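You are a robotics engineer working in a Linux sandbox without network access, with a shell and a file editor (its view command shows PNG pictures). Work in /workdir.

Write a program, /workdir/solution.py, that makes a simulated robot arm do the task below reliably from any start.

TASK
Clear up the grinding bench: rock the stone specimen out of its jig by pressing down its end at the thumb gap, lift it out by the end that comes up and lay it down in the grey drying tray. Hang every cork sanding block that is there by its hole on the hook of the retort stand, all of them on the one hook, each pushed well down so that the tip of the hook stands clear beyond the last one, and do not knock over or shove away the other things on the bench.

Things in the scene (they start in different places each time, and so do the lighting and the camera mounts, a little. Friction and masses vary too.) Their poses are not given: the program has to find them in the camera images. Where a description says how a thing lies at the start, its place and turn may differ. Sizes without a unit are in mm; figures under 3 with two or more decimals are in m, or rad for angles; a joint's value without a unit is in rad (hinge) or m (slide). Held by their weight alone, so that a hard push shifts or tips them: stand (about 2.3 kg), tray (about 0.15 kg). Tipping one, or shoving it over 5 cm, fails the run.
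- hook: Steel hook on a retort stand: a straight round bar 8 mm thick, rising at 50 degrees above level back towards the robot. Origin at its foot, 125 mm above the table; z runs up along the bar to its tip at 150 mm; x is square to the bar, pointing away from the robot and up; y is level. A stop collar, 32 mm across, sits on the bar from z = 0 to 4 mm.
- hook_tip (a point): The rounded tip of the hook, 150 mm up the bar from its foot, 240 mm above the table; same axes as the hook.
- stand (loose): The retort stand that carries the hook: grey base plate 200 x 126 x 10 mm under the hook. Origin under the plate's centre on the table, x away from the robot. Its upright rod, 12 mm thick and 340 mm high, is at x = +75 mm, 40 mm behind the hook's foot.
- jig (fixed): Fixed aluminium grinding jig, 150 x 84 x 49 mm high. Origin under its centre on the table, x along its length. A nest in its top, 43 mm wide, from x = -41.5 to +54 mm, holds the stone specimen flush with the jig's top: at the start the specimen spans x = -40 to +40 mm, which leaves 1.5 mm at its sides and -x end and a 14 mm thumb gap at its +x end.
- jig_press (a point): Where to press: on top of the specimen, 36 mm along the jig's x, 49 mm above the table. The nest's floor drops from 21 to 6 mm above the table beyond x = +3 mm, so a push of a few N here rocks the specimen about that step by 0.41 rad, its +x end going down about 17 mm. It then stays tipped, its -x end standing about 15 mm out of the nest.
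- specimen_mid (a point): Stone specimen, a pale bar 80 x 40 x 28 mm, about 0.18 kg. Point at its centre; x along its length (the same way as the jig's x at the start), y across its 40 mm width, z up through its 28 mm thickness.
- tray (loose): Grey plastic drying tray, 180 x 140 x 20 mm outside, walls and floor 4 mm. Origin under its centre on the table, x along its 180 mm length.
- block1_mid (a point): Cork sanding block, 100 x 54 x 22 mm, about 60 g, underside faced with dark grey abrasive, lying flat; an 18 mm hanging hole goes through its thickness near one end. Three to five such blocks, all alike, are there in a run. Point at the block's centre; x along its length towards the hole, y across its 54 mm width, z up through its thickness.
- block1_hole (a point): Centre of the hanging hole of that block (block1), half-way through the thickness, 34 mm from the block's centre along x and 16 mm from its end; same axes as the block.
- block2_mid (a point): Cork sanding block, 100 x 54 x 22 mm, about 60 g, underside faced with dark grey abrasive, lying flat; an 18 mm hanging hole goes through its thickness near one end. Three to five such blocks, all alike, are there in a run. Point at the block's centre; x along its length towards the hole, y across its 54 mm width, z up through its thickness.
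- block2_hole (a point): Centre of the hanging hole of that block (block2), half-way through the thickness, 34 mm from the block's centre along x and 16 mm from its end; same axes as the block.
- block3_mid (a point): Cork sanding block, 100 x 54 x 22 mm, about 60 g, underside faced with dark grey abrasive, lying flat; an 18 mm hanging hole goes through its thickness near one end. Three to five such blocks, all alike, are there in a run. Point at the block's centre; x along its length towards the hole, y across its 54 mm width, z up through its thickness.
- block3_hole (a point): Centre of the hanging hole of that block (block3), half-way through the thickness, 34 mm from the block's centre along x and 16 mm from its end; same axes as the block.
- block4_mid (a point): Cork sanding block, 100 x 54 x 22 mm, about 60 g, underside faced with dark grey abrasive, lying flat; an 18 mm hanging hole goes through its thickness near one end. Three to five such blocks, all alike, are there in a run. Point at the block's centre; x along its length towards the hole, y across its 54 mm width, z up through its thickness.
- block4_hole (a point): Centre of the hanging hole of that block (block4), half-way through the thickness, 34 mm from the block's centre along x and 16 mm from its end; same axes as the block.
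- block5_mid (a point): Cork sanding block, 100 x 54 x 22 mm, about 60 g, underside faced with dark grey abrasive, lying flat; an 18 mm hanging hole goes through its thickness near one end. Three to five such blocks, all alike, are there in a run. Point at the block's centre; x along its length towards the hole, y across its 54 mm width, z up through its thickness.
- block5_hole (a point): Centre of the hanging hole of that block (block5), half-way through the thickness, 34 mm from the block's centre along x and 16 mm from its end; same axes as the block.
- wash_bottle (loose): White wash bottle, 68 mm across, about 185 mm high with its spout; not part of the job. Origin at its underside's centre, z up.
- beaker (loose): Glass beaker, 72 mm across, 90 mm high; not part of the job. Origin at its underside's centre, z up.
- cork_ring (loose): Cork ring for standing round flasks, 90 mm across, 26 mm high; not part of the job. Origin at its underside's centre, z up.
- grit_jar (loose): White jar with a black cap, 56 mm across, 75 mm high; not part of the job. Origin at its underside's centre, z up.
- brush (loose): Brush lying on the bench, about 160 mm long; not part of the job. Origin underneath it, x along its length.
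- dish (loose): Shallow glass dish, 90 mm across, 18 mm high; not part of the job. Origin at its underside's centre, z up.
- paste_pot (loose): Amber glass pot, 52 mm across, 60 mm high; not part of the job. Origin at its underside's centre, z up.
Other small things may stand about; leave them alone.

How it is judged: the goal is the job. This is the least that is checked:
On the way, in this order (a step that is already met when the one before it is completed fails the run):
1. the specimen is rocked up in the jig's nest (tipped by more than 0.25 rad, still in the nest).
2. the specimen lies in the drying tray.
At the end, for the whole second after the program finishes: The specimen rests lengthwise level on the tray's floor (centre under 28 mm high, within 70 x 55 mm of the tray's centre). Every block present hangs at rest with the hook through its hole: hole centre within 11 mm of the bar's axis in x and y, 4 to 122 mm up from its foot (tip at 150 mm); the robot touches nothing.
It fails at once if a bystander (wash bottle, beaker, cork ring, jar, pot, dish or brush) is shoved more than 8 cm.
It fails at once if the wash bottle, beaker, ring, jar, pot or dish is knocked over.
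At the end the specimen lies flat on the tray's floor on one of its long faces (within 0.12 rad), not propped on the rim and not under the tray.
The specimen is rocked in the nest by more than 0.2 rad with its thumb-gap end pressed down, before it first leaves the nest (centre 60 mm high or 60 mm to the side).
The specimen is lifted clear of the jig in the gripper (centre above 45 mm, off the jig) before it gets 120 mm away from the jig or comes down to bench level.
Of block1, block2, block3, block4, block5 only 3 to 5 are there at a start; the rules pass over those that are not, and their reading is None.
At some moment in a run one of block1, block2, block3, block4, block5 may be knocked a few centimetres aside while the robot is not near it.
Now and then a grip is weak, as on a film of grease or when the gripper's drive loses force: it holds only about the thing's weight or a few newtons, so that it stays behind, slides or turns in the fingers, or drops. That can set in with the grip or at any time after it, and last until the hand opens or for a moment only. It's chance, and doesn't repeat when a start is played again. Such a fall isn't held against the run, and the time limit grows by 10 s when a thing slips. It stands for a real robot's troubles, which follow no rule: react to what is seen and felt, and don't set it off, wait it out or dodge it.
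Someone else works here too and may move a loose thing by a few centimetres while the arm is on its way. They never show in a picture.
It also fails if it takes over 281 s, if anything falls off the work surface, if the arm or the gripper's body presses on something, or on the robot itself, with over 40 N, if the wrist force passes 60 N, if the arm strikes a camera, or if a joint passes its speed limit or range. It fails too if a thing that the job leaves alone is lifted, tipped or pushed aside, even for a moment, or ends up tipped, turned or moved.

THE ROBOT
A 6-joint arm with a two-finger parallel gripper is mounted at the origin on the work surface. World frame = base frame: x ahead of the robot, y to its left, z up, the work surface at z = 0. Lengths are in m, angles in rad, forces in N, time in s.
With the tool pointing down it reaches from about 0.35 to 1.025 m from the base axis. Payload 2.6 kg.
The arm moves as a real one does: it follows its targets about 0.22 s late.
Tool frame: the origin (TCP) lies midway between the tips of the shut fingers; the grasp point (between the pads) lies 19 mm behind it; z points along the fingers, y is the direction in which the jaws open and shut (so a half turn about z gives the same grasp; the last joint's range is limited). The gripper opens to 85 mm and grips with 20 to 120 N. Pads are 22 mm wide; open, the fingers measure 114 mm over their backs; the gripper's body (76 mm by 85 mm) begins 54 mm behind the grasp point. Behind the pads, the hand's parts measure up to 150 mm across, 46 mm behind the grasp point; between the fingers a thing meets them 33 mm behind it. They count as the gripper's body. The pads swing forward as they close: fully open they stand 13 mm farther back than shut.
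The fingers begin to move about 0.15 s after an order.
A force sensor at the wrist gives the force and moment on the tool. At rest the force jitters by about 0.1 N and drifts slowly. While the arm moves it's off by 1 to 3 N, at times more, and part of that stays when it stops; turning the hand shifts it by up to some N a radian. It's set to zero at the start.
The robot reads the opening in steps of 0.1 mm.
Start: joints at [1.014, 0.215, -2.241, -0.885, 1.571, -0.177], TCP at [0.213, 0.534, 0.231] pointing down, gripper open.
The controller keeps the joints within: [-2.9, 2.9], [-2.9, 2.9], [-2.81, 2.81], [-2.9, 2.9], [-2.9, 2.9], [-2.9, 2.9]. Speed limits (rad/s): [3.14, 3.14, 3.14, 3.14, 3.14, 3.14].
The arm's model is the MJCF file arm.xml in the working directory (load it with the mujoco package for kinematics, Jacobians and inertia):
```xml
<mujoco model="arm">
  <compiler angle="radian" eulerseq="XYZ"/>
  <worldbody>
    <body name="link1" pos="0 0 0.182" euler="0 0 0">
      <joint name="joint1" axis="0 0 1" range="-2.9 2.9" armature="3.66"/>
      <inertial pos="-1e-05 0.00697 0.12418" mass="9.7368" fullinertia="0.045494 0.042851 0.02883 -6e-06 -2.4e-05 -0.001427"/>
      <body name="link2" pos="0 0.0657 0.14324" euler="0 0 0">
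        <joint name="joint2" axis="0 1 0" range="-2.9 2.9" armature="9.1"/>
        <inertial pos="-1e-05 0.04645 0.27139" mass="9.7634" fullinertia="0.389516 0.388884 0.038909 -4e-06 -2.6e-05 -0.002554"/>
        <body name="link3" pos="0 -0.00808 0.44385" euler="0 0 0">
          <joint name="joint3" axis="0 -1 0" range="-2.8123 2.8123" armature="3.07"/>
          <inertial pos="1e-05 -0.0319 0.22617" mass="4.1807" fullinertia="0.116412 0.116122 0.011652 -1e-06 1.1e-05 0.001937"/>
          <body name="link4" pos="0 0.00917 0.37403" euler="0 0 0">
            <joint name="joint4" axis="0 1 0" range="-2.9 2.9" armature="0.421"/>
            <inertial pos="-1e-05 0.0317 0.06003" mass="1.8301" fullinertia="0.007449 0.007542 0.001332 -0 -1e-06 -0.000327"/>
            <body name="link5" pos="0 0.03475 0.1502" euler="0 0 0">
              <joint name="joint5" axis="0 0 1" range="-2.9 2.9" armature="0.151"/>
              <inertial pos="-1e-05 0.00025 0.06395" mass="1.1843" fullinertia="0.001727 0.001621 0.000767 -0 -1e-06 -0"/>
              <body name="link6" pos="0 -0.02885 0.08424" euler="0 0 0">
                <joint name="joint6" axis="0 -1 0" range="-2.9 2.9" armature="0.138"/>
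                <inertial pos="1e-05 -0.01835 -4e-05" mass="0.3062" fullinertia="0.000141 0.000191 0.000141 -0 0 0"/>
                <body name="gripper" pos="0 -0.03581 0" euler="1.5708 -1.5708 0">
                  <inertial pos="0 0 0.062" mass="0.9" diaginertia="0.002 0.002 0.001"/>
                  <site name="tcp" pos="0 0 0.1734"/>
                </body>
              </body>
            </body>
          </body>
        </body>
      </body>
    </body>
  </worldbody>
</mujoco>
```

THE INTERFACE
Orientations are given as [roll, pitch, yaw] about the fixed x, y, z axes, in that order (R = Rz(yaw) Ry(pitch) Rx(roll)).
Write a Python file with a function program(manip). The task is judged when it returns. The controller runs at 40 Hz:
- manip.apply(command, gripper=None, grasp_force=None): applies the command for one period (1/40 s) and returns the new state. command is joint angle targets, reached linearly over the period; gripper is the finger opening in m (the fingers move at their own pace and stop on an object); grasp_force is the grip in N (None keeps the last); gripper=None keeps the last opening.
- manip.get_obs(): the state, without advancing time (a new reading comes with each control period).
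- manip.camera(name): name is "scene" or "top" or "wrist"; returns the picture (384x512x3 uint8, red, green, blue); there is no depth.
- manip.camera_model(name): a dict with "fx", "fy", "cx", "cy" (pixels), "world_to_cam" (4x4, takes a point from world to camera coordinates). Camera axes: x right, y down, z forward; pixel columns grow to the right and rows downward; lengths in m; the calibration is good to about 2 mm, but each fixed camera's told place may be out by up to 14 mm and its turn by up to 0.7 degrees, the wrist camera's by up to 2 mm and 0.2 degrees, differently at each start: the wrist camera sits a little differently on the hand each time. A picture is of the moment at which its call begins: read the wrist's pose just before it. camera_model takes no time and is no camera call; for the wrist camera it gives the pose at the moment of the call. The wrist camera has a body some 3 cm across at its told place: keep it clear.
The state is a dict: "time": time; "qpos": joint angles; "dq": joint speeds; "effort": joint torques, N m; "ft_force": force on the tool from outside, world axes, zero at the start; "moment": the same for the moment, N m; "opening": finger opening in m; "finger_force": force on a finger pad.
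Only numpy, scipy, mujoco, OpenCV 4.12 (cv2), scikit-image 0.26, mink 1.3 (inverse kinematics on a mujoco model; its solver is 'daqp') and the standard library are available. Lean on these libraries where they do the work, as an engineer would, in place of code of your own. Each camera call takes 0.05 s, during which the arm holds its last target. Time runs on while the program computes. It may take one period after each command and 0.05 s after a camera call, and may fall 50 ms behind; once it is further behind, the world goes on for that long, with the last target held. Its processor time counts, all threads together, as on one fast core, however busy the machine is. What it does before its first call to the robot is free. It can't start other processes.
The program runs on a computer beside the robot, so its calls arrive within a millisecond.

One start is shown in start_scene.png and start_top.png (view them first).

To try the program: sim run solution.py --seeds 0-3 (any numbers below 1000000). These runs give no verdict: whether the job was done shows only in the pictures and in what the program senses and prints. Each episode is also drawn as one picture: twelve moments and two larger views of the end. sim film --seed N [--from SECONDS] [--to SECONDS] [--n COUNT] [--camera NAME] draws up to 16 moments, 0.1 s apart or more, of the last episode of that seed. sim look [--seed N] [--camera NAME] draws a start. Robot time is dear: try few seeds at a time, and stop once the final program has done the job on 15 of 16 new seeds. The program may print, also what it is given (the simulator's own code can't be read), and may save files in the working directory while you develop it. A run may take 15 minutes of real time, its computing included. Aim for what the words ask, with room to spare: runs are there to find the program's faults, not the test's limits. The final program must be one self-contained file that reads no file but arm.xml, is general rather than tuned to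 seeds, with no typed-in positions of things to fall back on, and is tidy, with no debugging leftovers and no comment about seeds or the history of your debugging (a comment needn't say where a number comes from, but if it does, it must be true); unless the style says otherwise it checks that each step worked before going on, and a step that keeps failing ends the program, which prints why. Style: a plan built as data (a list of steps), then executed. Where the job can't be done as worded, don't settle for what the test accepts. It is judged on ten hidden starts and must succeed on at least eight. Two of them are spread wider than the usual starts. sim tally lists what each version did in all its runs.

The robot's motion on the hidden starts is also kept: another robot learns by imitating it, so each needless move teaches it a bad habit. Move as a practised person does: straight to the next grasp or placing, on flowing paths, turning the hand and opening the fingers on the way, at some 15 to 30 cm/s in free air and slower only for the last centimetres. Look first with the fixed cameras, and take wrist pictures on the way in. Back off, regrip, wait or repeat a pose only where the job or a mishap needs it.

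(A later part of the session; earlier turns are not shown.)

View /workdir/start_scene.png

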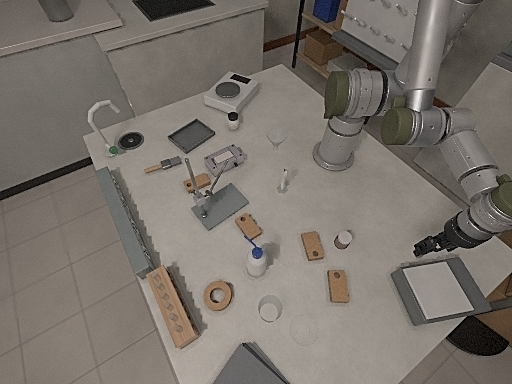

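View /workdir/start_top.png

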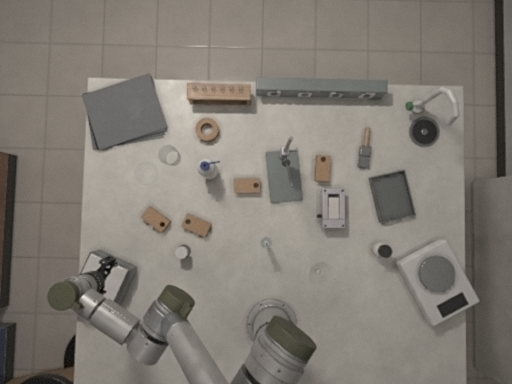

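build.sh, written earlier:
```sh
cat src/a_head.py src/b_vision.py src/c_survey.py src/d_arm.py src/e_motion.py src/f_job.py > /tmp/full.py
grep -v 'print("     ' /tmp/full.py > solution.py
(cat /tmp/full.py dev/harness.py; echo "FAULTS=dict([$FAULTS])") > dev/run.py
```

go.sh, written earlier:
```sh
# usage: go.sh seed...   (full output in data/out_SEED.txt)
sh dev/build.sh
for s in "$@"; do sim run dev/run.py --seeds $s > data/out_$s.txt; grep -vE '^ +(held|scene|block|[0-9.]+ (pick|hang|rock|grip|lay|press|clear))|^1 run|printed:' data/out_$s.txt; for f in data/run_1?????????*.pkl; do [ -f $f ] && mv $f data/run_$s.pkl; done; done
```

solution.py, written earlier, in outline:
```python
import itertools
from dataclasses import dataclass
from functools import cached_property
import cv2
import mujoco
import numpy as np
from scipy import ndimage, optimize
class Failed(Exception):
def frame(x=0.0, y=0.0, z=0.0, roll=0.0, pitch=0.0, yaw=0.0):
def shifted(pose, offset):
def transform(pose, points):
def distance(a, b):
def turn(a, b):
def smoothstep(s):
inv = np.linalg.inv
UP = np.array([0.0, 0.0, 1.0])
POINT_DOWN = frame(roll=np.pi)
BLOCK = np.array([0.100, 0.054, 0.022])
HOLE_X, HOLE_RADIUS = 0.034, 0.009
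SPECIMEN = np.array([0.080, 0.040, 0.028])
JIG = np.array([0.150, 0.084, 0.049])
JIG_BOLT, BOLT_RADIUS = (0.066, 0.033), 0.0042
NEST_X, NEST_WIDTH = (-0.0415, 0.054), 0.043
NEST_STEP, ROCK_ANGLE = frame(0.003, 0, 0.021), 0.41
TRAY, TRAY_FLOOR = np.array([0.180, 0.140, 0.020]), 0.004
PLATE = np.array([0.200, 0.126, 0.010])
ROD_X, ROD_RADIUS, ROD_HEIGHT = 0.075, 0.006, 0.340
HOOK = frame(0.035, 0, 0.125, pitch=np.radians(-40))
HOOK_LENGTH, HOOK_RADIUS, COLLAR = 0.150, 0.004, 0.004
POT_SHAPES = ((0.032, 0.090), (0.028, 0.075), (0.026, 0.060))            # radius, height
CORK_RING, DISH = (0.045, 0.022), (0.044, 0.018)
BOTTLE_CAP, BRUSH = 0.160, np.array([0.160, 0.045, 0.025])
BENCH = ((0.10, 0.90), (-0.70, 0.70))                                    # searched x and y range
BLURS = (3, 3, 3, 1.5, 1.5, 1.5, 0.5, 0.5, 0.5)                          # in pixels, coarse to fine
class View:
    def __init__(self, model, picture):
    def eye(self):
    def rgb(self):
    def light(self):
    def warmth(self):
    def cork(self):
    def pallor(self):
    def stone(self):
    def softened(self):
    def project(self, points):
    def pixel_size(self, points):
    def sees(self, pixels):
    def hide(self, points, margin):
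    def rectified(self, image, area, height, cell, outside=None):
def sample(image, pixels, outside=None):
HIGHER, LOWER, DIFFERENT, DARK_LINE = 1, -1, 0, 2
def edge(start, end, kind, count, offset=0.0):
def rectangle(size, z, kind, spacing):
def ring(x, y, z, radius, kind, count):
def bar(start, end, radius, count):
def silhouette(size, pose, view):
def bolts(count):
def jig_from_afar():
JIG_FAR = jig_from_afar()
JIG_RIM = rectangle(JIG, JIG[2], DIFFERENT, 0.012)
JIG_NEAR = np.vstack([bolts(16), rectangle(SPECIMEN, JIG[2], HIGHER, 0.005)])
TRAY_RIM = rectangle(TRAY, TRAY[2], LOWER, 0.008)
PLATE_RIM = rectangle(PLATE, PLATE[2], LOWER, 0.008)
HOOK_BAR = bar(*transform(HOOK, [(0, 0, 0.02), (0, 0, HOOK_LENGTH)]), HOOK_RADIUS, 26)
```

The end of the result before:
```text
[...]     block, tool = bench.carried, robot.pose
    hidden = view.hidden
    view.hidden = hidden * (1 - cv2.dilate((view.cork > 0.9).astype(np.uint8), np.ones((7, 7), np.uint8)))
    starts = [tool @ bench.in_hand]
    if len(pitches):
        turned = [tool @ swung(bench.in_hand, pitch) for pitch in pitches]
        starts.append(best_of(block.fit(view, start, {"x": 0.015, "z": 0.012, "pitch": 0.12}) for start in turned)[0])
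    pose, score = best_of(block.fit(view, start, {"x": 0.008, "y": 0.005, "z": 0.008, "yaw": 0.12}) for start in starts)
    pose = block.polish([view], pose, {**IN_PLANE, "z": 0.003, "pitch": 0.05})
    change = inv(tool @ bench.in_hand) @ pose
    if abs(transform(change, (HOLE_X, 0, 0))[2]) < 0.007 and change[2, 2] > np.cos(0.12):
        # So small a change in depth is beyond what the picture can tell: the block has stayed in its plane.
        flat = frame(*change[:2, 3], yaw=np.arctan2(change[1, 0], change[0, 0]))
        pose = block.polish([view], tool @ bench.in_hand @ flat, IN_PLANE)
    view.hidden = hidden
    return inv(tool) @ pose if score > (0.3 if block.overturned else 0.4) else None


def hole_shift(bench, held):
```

```bash
cd /workdir && sh dev/build.sh && cp dev/run.py dev/run_t.py && cat >> dev/run_t.py <<'EOF'
def make_plan(bench):
    # stand a block on its long edge, then see whether the recovery lays it over and hangs it
    def upend(robot,bench):
        grip=inv(bench.in_hand); spot=bench.vacated[0]
        robot.arm.arrange(bench.things(),BLOCK_OPENING)
        opts=[]
        for yaw in np.radians(np.arange(0,360,30)):
          for roll in (1.25,-1.25):
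            p=shifted(spot@frame(yaw=yaw,roll=roll)@grip,.04*UP)
            opts+=[(0,g) for g in goals_for(robot.arm,descent(p,.05))]
        print(len(opts))
        raise Failed('x')
    def fake(robot,bench):
        b=min(bench.blocks,key=lambda b:-nearest(b.pose,[o for o in bench.blocks if o is not b]))
        topple(robot,bench,frame(.45,0,.027+.03,yaw=.4),BLOCK[[0,2,1]])
        print('toppled',robot.pose[:3,3]); stand_aside(robot,bench); print('aside',robot.pose[:3,3])
    return [Step('fake',fake,tries=1)]
EOF
sim run dev/run_t.py --seeds 107; rm -f data/run_1?????????*.pkl
```

```text
seed 107: ran (10.07 s, 1.87 s of it while the program computed)
  peaks (forces smoothed over 0.04 s; joint_speed as a share of its limit): {'wrist_N': 1.51, 'joint_speed': 0.32}
  printed:
          0.05 fake
    toppled [ 0.45113266 -0.00415768  0.06882287]
    aside [0.21092245 0.52935981 0.22773744]
    Done: the specimen is in the tray and 0 blocks are on the hook.
seed 107 drawn, picture: /workdir/pics/film_62_107.png
1 run
```

```bash
cd /workdir && rm dev/run_t.py; md5sum solution.py; sim run solution.py --seeds 200-203
```

```text
4b1233c9ae2f5fddd6f18a00a53f1af2  solution.py
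seed 200: ran (6.51 s, 1.01 s of it while the program computed)
  peaks (forces smoothed over 0.04 s; joint_speed as a share of its limit): {'wrist_N': 3.06, 'joint_speed': 0.32}
  printed:
    5.2 s, grip the specimen: there is no clear route
    5.2 s, grip the specimen: there is no clear route
    5.2 s, grip the specimen: there is no clear route
    5.2 s, grip the specimen: there is no clear route
    5.2 s, grip the specimen: there is no clear route
    5.2 s, grip the specimen: there is no clear route
    5.2 s, grip the specimen: there is no clear route
    5.2 s, grip the specimen: there is no clear route
    Giving up: cannot grip the specimen.
seed 201: ran (77.3 s, 2.8 s of it while the program computed)
  peaks (forces smoothed over 0.04 s; joint_speed as a share of its limit): {'wrist_N': 23.82, 'joint_speed': 0.64}; upsets: ['block3 knocked at 10.8 s']
  printed:
    13.0 s, pick block 1: it has been moved close to something
    27.8 s, hang block 2: it slipped out of the fingers
    67.1 s, pick block 5: the block first had to be moved into the open
    Done: the specimen is in the tray and 5 blocks are on the hook.
seed 202: ran (71.38 s, 4.13 s of it while the program computed)
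  peaks (forces smoothed over 0.04 s; joint_speed as a share of its limit): {'wrist_N': 15.54, 'joint_speed': 0.65}; upsets: ['block1 knocked at 33.7 s']
  printed:
    63.5 s, pick block 5: the block first had to be moved into the open
    67.8 s, hang block 5: there is no clear route
    68.1 s, hang block 5: there is no clear route
    68.4 s, hang block 5: there is no clear route
    68.7 s, hang block 5: there is no clear route
    69.0 s, hang block 5: there is no clear route
    69.4 s, hang block 5: there is no clear route
    69.7 s, hang block 5: there is no clear route
    69.9 s, hang block 5: there is no clear route
    Giving up: cannot hang block 5.
seed 203: ran (37.77 s, 1.39 s of it while the program computed)
  peaks (forces smoothed over 0.04 s; joint_speed as a share of its limit): {'wrist_N': 9.05, 'joint_speed': 0.64}; upsets: ['tray was moved 23 mm at 8.6 s', 'block4 knocked at 14.7 s']
  printed:
    Done: the specimen is in the tray and 3 blocks are on the hook.
seed 200 drawn, picture: /workdir/pics/film_66_200.png
seed 201 drawn, picture: /workdir/pics/film_66_201.png
seed 202 drawn, picture: /workdir/pics/film_66_202.png
seed 203 drawn, picture: /workdir/pics/film_66_203.png
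4 run
```

```bash
cd /workdir && cat >> dev/harness.py <<'EOF'
_exec=execute
def execute(plan,robot,bench):
    _plan=robot.plan
    def plan2(goals,rise=True):
        goals=list(goals)
        try: return _plan(goals,rise)
        except Failed:
            B=dict(bench.__dict__);B['blocks']=[b.__dict__ for b in B['blocks']]
            if isinstance(B['carried'],Block): B['carried']=B['carried'].__dict__
            R={k:v for k,v in robot.__dict__.items() if k not in('manip','arm','plan')}
            if not os.path.exists('data/noroute.pkl'): pickle.dump((B,R,robot.arm.model.geom_pos[robot.arm.camera].copy(),len(goals)),open('data/noroute.pkl','wb'))
            raise
    robot.plan=plan2
    _exec(plan,robot,bench)
EOF
for s in 200 202; do rm -f data/noroute.pkl; sh dev/go.sh $s; mv data/noroute.pkl data/noroute_$s.pkl; done
```

View /workdir/pics/film_66_200.png

View /workdir/pics/film_66_202.png

```text
seed 200: ran (6.52 s, 1.02 s of it while the program computed)
  peaks (forces smoothed over 0.04 s; joint_speed as a share of its limit): {'wrist_N': 3.05, 'joint_speed': 0.32}
    5.2 s, grip the specimen: there is no clear route
    5.2 s, grip the specimen: there is no clear route
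    5.2 s, grip the specimen: there is no clear route
    5.2 s, grip the specimen: there is no clear route
    5.2 s, grip the specimen: there is no clear route
    5.2 s, grip the specimen: there is no clear route
    5.2 s, grip the specimen: there is no clear route
    5.2 s, grip the specimen: there is no clear route
    Giving up: cannot grip the specimen.
seed 200 drawn, picture: /workdir/pics/film_67_200.png
seed 202: ran (73.12 s, 4.97 s of it while the program computed)
  peaks (forces smoothed over 0.04 s; joint_speed as a share of its limit): {'wrist_N': 15.94, 'joint_speed': 0.65}; upsets: ['block1 knocked at 33.7 s']
         specimen held 0.62 [0.41 0.47]
         laid 0.75 [-0.006 -0.001  0.018]
         gap 0.019 False 1
    19.2 s, hang block 1: the block has shifted in the fingers
         hook [ 0.0008 -0.0003 -0.    ] 0.63 0.65
         hook [ 0.0001  0.0003 -0.    ] 0.64 0.66
         hung 0.023 0.015 False -1 [-0.54  0.62 -1.74  1.45 -2.08  2.78]
         gap 0.0243 False 1
         hung 0.0383 0.037 False -1 [-0.54  0.62 -1.72  1.51 -2.06  2.75]
         gap 0.0133 False 1
         hung 0.067 0.059 False -1 [-0.49  0.75 -1.42  2.02 -1.87  2.64]
         gap 0.033 False 1
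         hung 0.0827 0.081 False -1 [-0.5   0.72 -1.44  2.04 -1.88  2.64]
         gap 0.014 True 1
    64.2 s, pick block 5: the block first had to be moved into the open
         gap 0.0196 False -1
    68.5 s, hang block 5: there is no clear route
    68.8 s, hang block 5: there is no clear route
    69.2 s, hang block 5: there is no clear route
    69.7 s, hang block 5: there is no clear route
    70.1 s, hang block 5: there is no clear route
    70.5 s, hang block 5: there is no clear route
    71.0 s, hang block 5: there is no clear route
    71.4 s, hang block 5: there is no clear route
    Giving up: cannot hang block 5.
seed 202 drawn, picture: /workdir/pics/film_68_202.png
```

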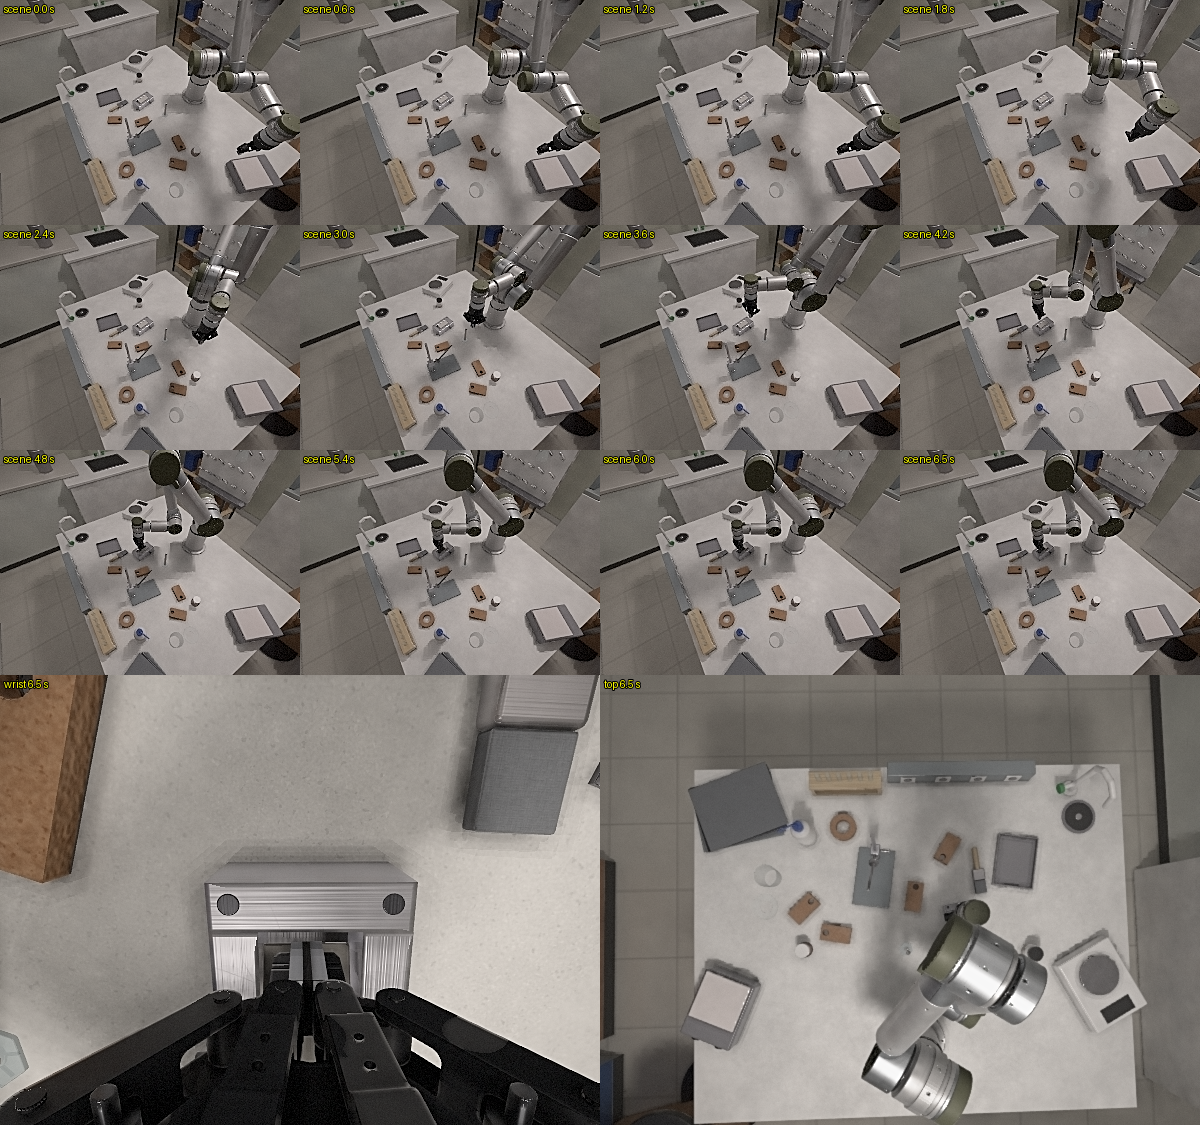

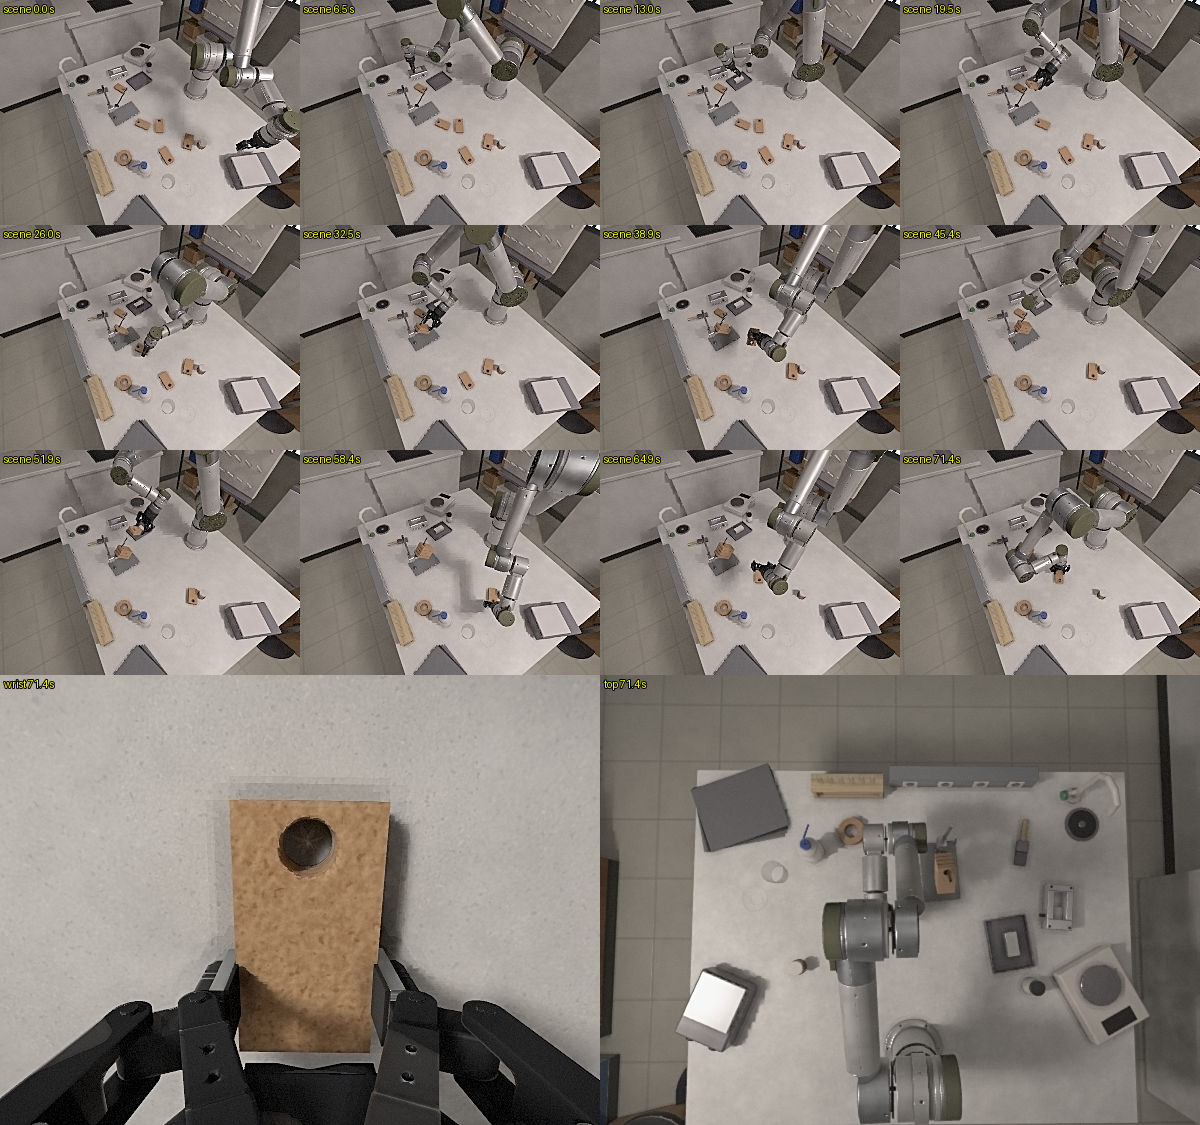

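```bash
cd /workdir && cat > dev/state.py <<'EOF'
import sys,pickle;sys.path.insert(0,'dev');sys.path.insert(0,'.')
import solution
from solution import *
np.set_printoptions(suppress=True,linewidth=200,precision=3)
def load(s):
    B,R,cam,n=pickle.load(open(f'data/noroute_{s}.pkl','rb'))
    b=Bench.__new__(Bench);b.__dict__.update(B);b.blocks=[Block(**d) for d in b.blocks]
    if isinstance(b.carried,dict): b.carried=Block(**b.carried)
    r=Robot.__new__(Robot);r.__dict__.update(R);r.arm=Arm();r.arm.model.geom_pos[r.arm.camera]=cam
    return r,b,n
def why(a,j):
    g=a.gap(j);c=a.data.contact
    if not a.data.ncon: return g,''
    k=np.argmin(c.dist)
    names={x:n for n,sl in a.things.items() for gs in sl for x in gs}|{a.camera:'cam',a.load:'load'}|{f:f'finger{i}' for i,f in enumerate(a.fingers)}
    return round(g,4),[names.get(x,a.model.body(a.model.geom_bodyid[x]).name+f':{x}') for x in c.geom[k]]
class Stop(Exception): pass
def goals_of(step,r,b):
    out=[]
    def plan(goals,rise=True): out.extend([goals,rise]); raise Stop
    r.plan=plan
    try: step(r,b)
    except Stop: pass
    del r.plan
    return out
EOF
cat > /tmp/t.py <<'EOF'
import sys;sys.path.insert(0,'dev')
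from state import *
for s,step in ((200,grip_specimen),(202,hang_block)):
    r,b,n=load(s);print(s,n,r.target,r.posture)
    G,rise=goals_of(step,r,b);a=r.arm
    wo,_=r.leaving(rise);print(wo[-1],why(a,a.joints(wo)[-1]))
    for g in G[:3]:
        print(' goal',g.postures[0],g.joints[0],why(a,g.joints[0]))
        for shape in SHAPES[:1]+SHAPES[-1:]:
            c=bridge(wo,g.postures,shape);J=a.joints(c,np.full(6,9))
            print('  ',shape,None if J is None else [why(a,j) for j in J[::4]], c[:,2].min(), None if J is None else np.abs(J).max(0))
EOF
export OMP_NUM_THREADS=1 OPENBLAS_NUM_THREADS=1; python /tmp/t.py
```

```text
200 0 [-0.562  0.799 -2.648 -1.877  1.571 -0.734] [ 0.426 -0.149  0.04   1.571  1.571 -0.734]
[ 0.426 -0.149  0.056  1.571  1.571 -0.734] (0.04, ['brush', 'finger1'])
202 4 [ 0.031  1.135 -1.26   2.317 -1.571  2.126] [ 0.419  0.115 -0.     4.712 -1.571  2.126]
[ 0.419  0.115 -0.     4.712 -1.571  2.126] (np.float64(0.0207), ['link3:49', 'hung'])
 goal [ 0.479 -0.097  0.217  4.14  -1.995  2.559] [-0.621  0.479 -1.631  2.029 -1.995  2.559] (np.float64(0.016), ['stand', 'load'])
   (0.1, 0, 0, (0.0, 0.8)) [(np.float64(0.0203), ['link3:49', 'hung']), (np.float64(0.0056), ['stand', 'link3:49']), (np.float64(-0.0189), ['stand', 'link3:49']), (np.float64(0.0143), ['stand', 'link3:49']), (0.04, ['stand', 'link4:50']), (0.04, ['hung', 'load']), (0.04, ['stand', 'load']), (np.float64(0.0377), ['stand', 'load']), (0.04, ['stand', 'load']), (np.float64(0.0361), ['stand', 'load'])] 0.00017120422182053755 [0.636 1.133 1.789 2.315 1.995 2.559]
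   (0.012, 0.2, -0.18, (0.3, 0.95)) [(np.float64(0.0205), ['link3:49', 'hung']), (np.float64(0.0156), ['stand', 'link3:49']), (np.float64(0.0158), ['stand', 'link3:49']), (0.04, ['link2:45', 'link5:53']), (np.float64(0.0396), ['link2:45', 'link5:53']), (np.float64(0.0355), ['link2:45', 'link5:53']), (0.04, ['link2:45', 'link5:53']), (0.04, ['link2:45', 'link5:53']), (0.04, ''), (np.float64(0.039), ['stand', 'load'])] 0.001225789354713612 [0.661 1.131 1.822 2.515 1.995 2.559]
 goal [ 0.481 -0.109  0.218  4.149 -2.007  2.327] [-0.645  0.494 -1.61   2.045 -2.007  2.327] (np.float64(0.016), ['stand', 'load'])
   (0.1, 0, 0, (0.0, 0.8)) [(np.float64(0.0202), ['link3:49', 'hung']), (np.float64(0.0046), ['stand', 'link3:49']), (np.float64(-0.019), ['stand', 'link3:49']), (np.float64(0.0132), ['stand', 'link3:49']), (0.04, ['stand', 'link4:50']), (0.04, ['hung', 'load']), (0.04, ['hung', 'load']), (np.float64(0.0392), ['stand', 'load']), (0.04, ['stand', 'load']), (np.float64(0.036), ['stand', 'load'])] 0.00017306302022361046 [0.659 1.133 1.777 2.315 2.007 2.327]
   (0.012, 0.2, -0.18, (0.3, 0.95)) [(np.float64(0.0205), ['link3:49', 'hung']), (np.float64(0.0153), ['stand', 'link3:49']), (np.float64(0.0158), ['stand', 'link3:49']), (0.04, ['link2:45', 'link5:53']), (np.float64(0.0398), ['link2:45', 'link5:53']), (np.float64(0.0359), ['link2:45', 'link5:53']), (0.04, ['link2:45', 'link5:53']), (0.04, ['link2:45', 'link5:53']), (0.04, ''), (np.float64(0.0389), ['stand', 'load'])] 0.001227648153116685 [0.683 1.131 1.818 2.519 2.007 2.327]
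 goal [ 0.485 -0.119  0.221  4.156 -2.017  2.101] [-0.663  0.509 -1.581  2.066 -2.017  2.101] (np.float64(0.016), ['stand', 'load'])
   (0.1, 0, 0, (0.0, 0.8)) [(np.float64(0.0202), ['link3:49', 'hung']), (np.float64(0.0037), ['stand', 'link3:49']), (np.float64(-0.0194), ['stand', 'link3:49']), (np.float64(0.0118), ['stand', 'link3:49']), (0.04, ['stand', 'link4:50']), (0.04, ['hung', 'finger1']), (0.04, ['hung', 'load']), (0.04, ['stand', 'load']), (0.04, ['stand', 'load']), (np.float64(0.0359), ['stand', 'load'])] 0.00017755125480885774 [0.677 1.133 1.76  2.315 2.017 2.126]
   (0.012, 0.2, -0.18, (0.3, 0.95)) [(np.float64(0.0205), ['link3:49', 'hung']), (np.float64(0.0151), ['stand', 'link3:49']), (np.float64(0.0155), ['stand', 'link3:49']), (0.04, ['link2:45', 'link5:53']), (0.04, ['link2:45', 'link5:53']), (np.float64(0.0367), ['link2:45', 'link5:53']), (0.04, ['link2:45', 'link5:53']), (0.04, ['link2:45', 'link5:53']), (0.04, ''), (np.float64(0.0388), ['stand', 'load'])] 0.001232136387701932 [0.699 1.131 1.811 2.524 2.017 2.126]
```

```bash
cd /workdir && export OMP_NUM_THREADS=1 OPENBLAS_NUM_THREADS=1; nproc; cat dev/starts.py; cat > dev/layouts.py <<'EOF'
import sys,glob;sys.path.insert(0,'dev')
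from state import *
class M:
    def __init__(s,pics): s.p=pics
    def get_obs(s): return dict(qpos=np.array([1.014, 0.215, -2.241, -0.885, 1.571, -0.177]),ft_force=np.zeros(3),opening=.085,time=0)
    def camera_model(s,n): return s.p[n][0]
    def camera(s,n): return s.p[n][1]
out={}
r0,_,_=load(200)
for f in sorted(glob.glob('data/start_*.pkl')+glob.glob('data/run_[12]??.pkl')):
    d=pickle.load(open(f,'rb'))
    if 'run' in f: p={x['name']:(x['model'],x['im']) for x in d[1][:2]}
    else:
        from starts import *
        p=PICS(d)
    r0.manip=M(p);b=Bench(r0)
    B=dict(b.__dict__);B['blocks']=[x.__dict__ for x in b.blocks];out[f[5:-4]]=B
pickle.dump(out,open('data/layouts.pkl','wb'))
EOF
python -c "
import pickle;d=pickle.load(open('data/start_0.pkl','rb'));print(type(d),d.keys() if isinstance(d,dict) else len(d))
for k,v in d.items(): print(k,type(v),len(v))"
```

```text
1
import sys,pickle,glob,re;sys.path.insert(0,'dev');sys.path.insert(0,'.')
from util import *
from solution import *
arm=Arm();Q0=[1.014, 0.215, -2.241, -0.885, 1.571, -0.177]
def starts():
    for i in range(24):
        d=load(i);yield i,d['top'],d['scene']
    for f in sorted(glob.glob('data/run_*.pkl')):
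        m=re.match(r'data/run_(\d{3,6}).pkl',f)
        if m:
            p=pickle.load(open(f,'rb'))[1];yield int(m[1]),(p[0]['model'],p[0]['im']),(p[1]['model'],p[1]['im'])
def views():
    for i,a,b in starts():
        v,w=View(*a),View(*b);arm.hide_in(v,Q0);arm.hide_in(w,Q0);yield i,v,w
<class 'dict'> dict_keys(['obs', 'top', 'scene', 'wrist'])
obs <class 'dict'> 8
top <class 'tuple'> 2
scene <class 'tuple'> 2
wrist <class 'tuple'> 2
```

```bash
cd /workdir && export OMP_NUM_THREADS=1 OPENBLAS_NUM_THREADS=1; python - <<'EOF'
import re
s=open('dev/layouts.py').read()
s=s.replace("""    else:
        from starts import *
        p=PICS(d)
""","    else: p=d\n")
s+='''
def d(p): return f"({p[0,3]:.2f},{p[1,3]:+.2f} r{np.hypot(*p[:2,3]):.2f} y{np.arctan2(p[1,0],p[0,0]):+.2f})"
for k,B in out.items(): print(k.ljust(9),'S',d(B['stand']),'J',d(B['jig']),'T',d(B['tray']),'blocks r',[round(float(np.hypot(*x['pose'][:2,3])),2) for x in B['blocks']])
'''
open('dev/layouts.py','w').write(s)
EOF
python dev/layouts.py
```

```text
run_100   S (0.68,-0.00 r0.68 y+0.13) J (0.52,-0.16 r0.54 y+0.74) T (0.46,-0.55 r0.72 y+0.16) blocks r [0.51, 0.71, 0.62]
run_101   S (0.56,-0.03 r0.57 y+0.04) J (0.46,-0.45 r0.65 y-0.21) T (0.32,-0.28 r0.43 y+0.11) blocks r [0.57, 0.62, 0.56]
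run_102   S (0.69,+0.00 r0.69 y-0.09) J (0.45,-0.37 r0.58 y-0.11) T (0.50,-0.16 r0.53 y+3.06) blocks r [0.54, 0.63, 0.6, 0.46, 0.69]
run_103   S (0.63,+0.13 r0.64 y+0.16) J (0.54,-0.15 r0.56 y+0.01) T (0.43,-0.44 r0.62 y+0.14) blocks r [0.55, 0.54, 0.49, 0.64]
run_104   S (0.62,+0.11 r0.63 y-0.16) J (0.39,-0.20 r0.44 y-0.46) T (0.59,-0.31 r0.67 y+0.03) blocks r [0.46, 0.42, 0.54]
run_105   S (0.61,-0.03 r0.61 y-0.01) J (0.47,-0.36 r0.59 y-0.37) T (0.38,-0.19 r0.42 y+0.14) blocks r [0.69, 0.5, 0.69]
run_106   S (0.66,+0.04 r0.66 y-0.03) J (0.47,-0.13 r0.48 y-0.22) T (0.44,-0.52 r0.68 y+2.87) blocks r [0.43, 0.48, 0.65]
run_107   S (0.68,+0.01 r0.68 y+0.10) J (0.55,-0.31 r0.63 y+0.27) T (0.43,-0.14 r0.45 y+2.97) blocks r [0.58, 0.69, 0.46, 0.47, 0.66]
run_108   S (0.64,-0.01 r0.64 y-0.05) J (0.43,-0.43 r0.61 y+0.20) T (0.48,-0.25 r0.54 y+0.03) blocks r [0.53, 0.72, 0.47, 0.42]
run_13f   S (0.62,+0.17 r0.65 y-0.12) J (0.61,-0.34 r0.69 y-0.29) T (0.49,-0.10 r0.50 y+0.19) blocks r [0.51, 0.47, 0.56, 0.7]
run_200   S (0.55,+0.13 r0.57 y-0.13) J (0.38,-0.17 r0.42 y+0.18) T (0.60,-0.37 r0.70 y+2.99) blocks r [0.44, 0.48, 0.66, 0.58]
run_202   S (0.60,-0.10 r0.61 y+0.08) J (0.48,-0.49 r0.68 y-0.09) T (0.35,-0.33 r0.48 y+0.15) blocks r [0.6, 0.53, 0.62, 0.46, 0.45]
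start_0   S (0.62,+0.00 r0.62 y-0.23) J (0.57,-0.39 r0.69 y+0.11) T (0.49,-0.17 r0.52 y+2.83) blocks r [0.71, 0.43, 0.62]
start_1   S (0.65,+0.13 r0.67 y+0.20) J (0.54,-0.33 r0.64 y+0.37) T (0.53,-0.09 r0.53 y+0.03) blocks r [0.45, 0.45, 0.49, 0.57, 0.7]
start_10  S (0.59,+0.08 r0.59 y-0.16) J (0.54,-0.29 r0.61 y+0.28) T (0.48,-0.10 r0.49 y+3.04) blocks r [0.59, 0.67, 0.6]
start_11  S (0.63,-0.01 r0.63 y-0.10) J (0.39,-0.44 r0.59 y-0.51) T (0.47,-0.29 r0.55 y+2.88) blocks r [0.58, 0.67, 0.48, 0.63]
start_12  S (0.64,+0.12 r0.66 y-0.14) J (0.58,-0.33 r0.67 y-0.07) T (0.43,-0.13 r0.45 y+0.01) blocks r [0.54, 0.66, 0.68]
start_13  S (0.62,+0.17 r0.65 y-0.12) J (0.61,-0.34 r0.69 y-0.29) T (0.49,-0.10 r0.50 y+0.19) blocks r [0.51, 0.47, 0.56, 0.7]
start_14  S (0.63,+0.08 r0.63 y+0.17) J (0.44,-0.22 r0.49 y-0.28) T (0.47,-0.48 r0.67 y+2.89) blocks r [0.44, 0.48, 0.54, 0.68, 0.62]
start_15  S (0.60,+0.06 r0.61 y-0.22) J (0.53,-0.19 r0.56 y+0.26) T (0.44,-0.37 r0.57 y+0.21) blocks r [0.55, 0.46, 0.71, 0.68, 0.44]
start_16  S (0.60,+0.00 r0.60 y-0.06) J (0.46,-0.37 r0.59 y+0.37) T (0.40,-0.18 r0.44 y+0.10) blocks r [0.45, 0.59, 0.54, 0.69]
start_17  S (0.53,+0.05 r0.53 y-0.10) J (0.49,-0.39 r0.63 y-0.27) T (0.47,-0.23 r0.52 y-0.04) blocks r [0.49, 0.67, 0.69, 0.48]
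start_18  S (0.65,+0.02 r0.65 y-0.19) J (0.50,-0.23 r0.55 y+0.39) T (0.42,-0.43 r0.60 y+0.12) blocks r [0.47, 0.44, 0.66, 0.53, 0.67]
start_19  S (0.68,+0.12 r0.69 y-0.19) J (0.45,-0.19 r0.49 y-0.36) T (0.43,-0.45 r0.62 y-0.03) blocks r [0.69, 0.53, 0.61, 0.71, 0.45]
start_2   S (0.58,-0.05 r0.58 y-0.17) J (0.48,-0.48 r0.68 y-0.25) T (0.52,-0.23 r0.57 y+2.93) blocks r [0.46, 0.7, 0.55, 0.73]
start_20  S (0.67,-0.06 r0.67 y-0.01) J (0.41,-0.15 r0.44 y-0.02) T (0.41,-0.33 r0.53 y+0.17) blocks r [0.47, 0.71, 0.44, 0.66]
start_21  S (0.69,+0.05 r0.69 y+0.07) J (0.48,-0.44 r0.65 y-0.37) T (0.42,-0.21 r0.47 y+2.87) blocks r [0.63, 0.47, 0.48]
start_22  S (0.56,-0.12 r0.58 y+0.07) J (0.39,-0.28 r0.48 y-0.12) T (0.52,-0.46 r0.69 y+2.87) blocks r [0.43, 0.47, 0.65, 0.63, 0.7]
start_23  S (0.59,+0.13 r0.61 y-0.19) J (0.42,-0.47 r0.63 y-0.50) T (0.38,-0.24 r0.45 y+3.04) blocks r [0.51, 0.57, 0.59]
start_3   S (0.61,-0.14 r0.62 y+0.05) J (0.50,-0.42 r0.65 y-0.10) T (0.38,-0.19 r0.43 y+0.01) blocks r [0.47, 0.46, 0.51, 0.58, 0.67]
start_4   S (0.66,-0.01 r0.66 y-0.18) J (0.51,-0.37 r0.63 y-0.42) T (0.47,-0.16 r0.49 y-0.01) blocks r [0.65, 0.44, 0.62, 0.48, 0.69]
start_5   S (0.59,+0.11 r0.60 y-0.10) J (0.38,-0.23 r0.44 y-0.82) T (0.57,-0.42 r0.70 y+2.97) blocks r [0.51, 0.63, 0.51, 0.63]
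start_6   S (0.66,+0.09 r0.66 y-0.04) J (0.35,-0.31 r0.47 y-0.28) T (0.62,-0.35 r0.71 y+0.20) blocks r [0.49, 0.59, 0.45]
start_7   S (0.64,+0.04 r0.64 y-0.11) J (0.57,-0.37 r0.69 y+0.38) T (0.36,-0.21 r0.42 y+3.03) blocks r [0.44, 0.62, 0.42, 0.61, 0.57]
start_8   S (0.64,-0.02 r0.64 y+0.13) J (0.57,-0.19 r0.61 y-0.17) T (0.49,-0.50 r0.70 y+2.99) blocks r [0.63, 0.43, 0.48]
start_9   S (0.70,+0.01 r0.70 y+0.12) J (0.50,-0.19 r0.54 y+0.50) T (0.59,-0.41 r0.72 y+2.87) blocks r [0.45, 0.66, 0.69, 0.62]
```

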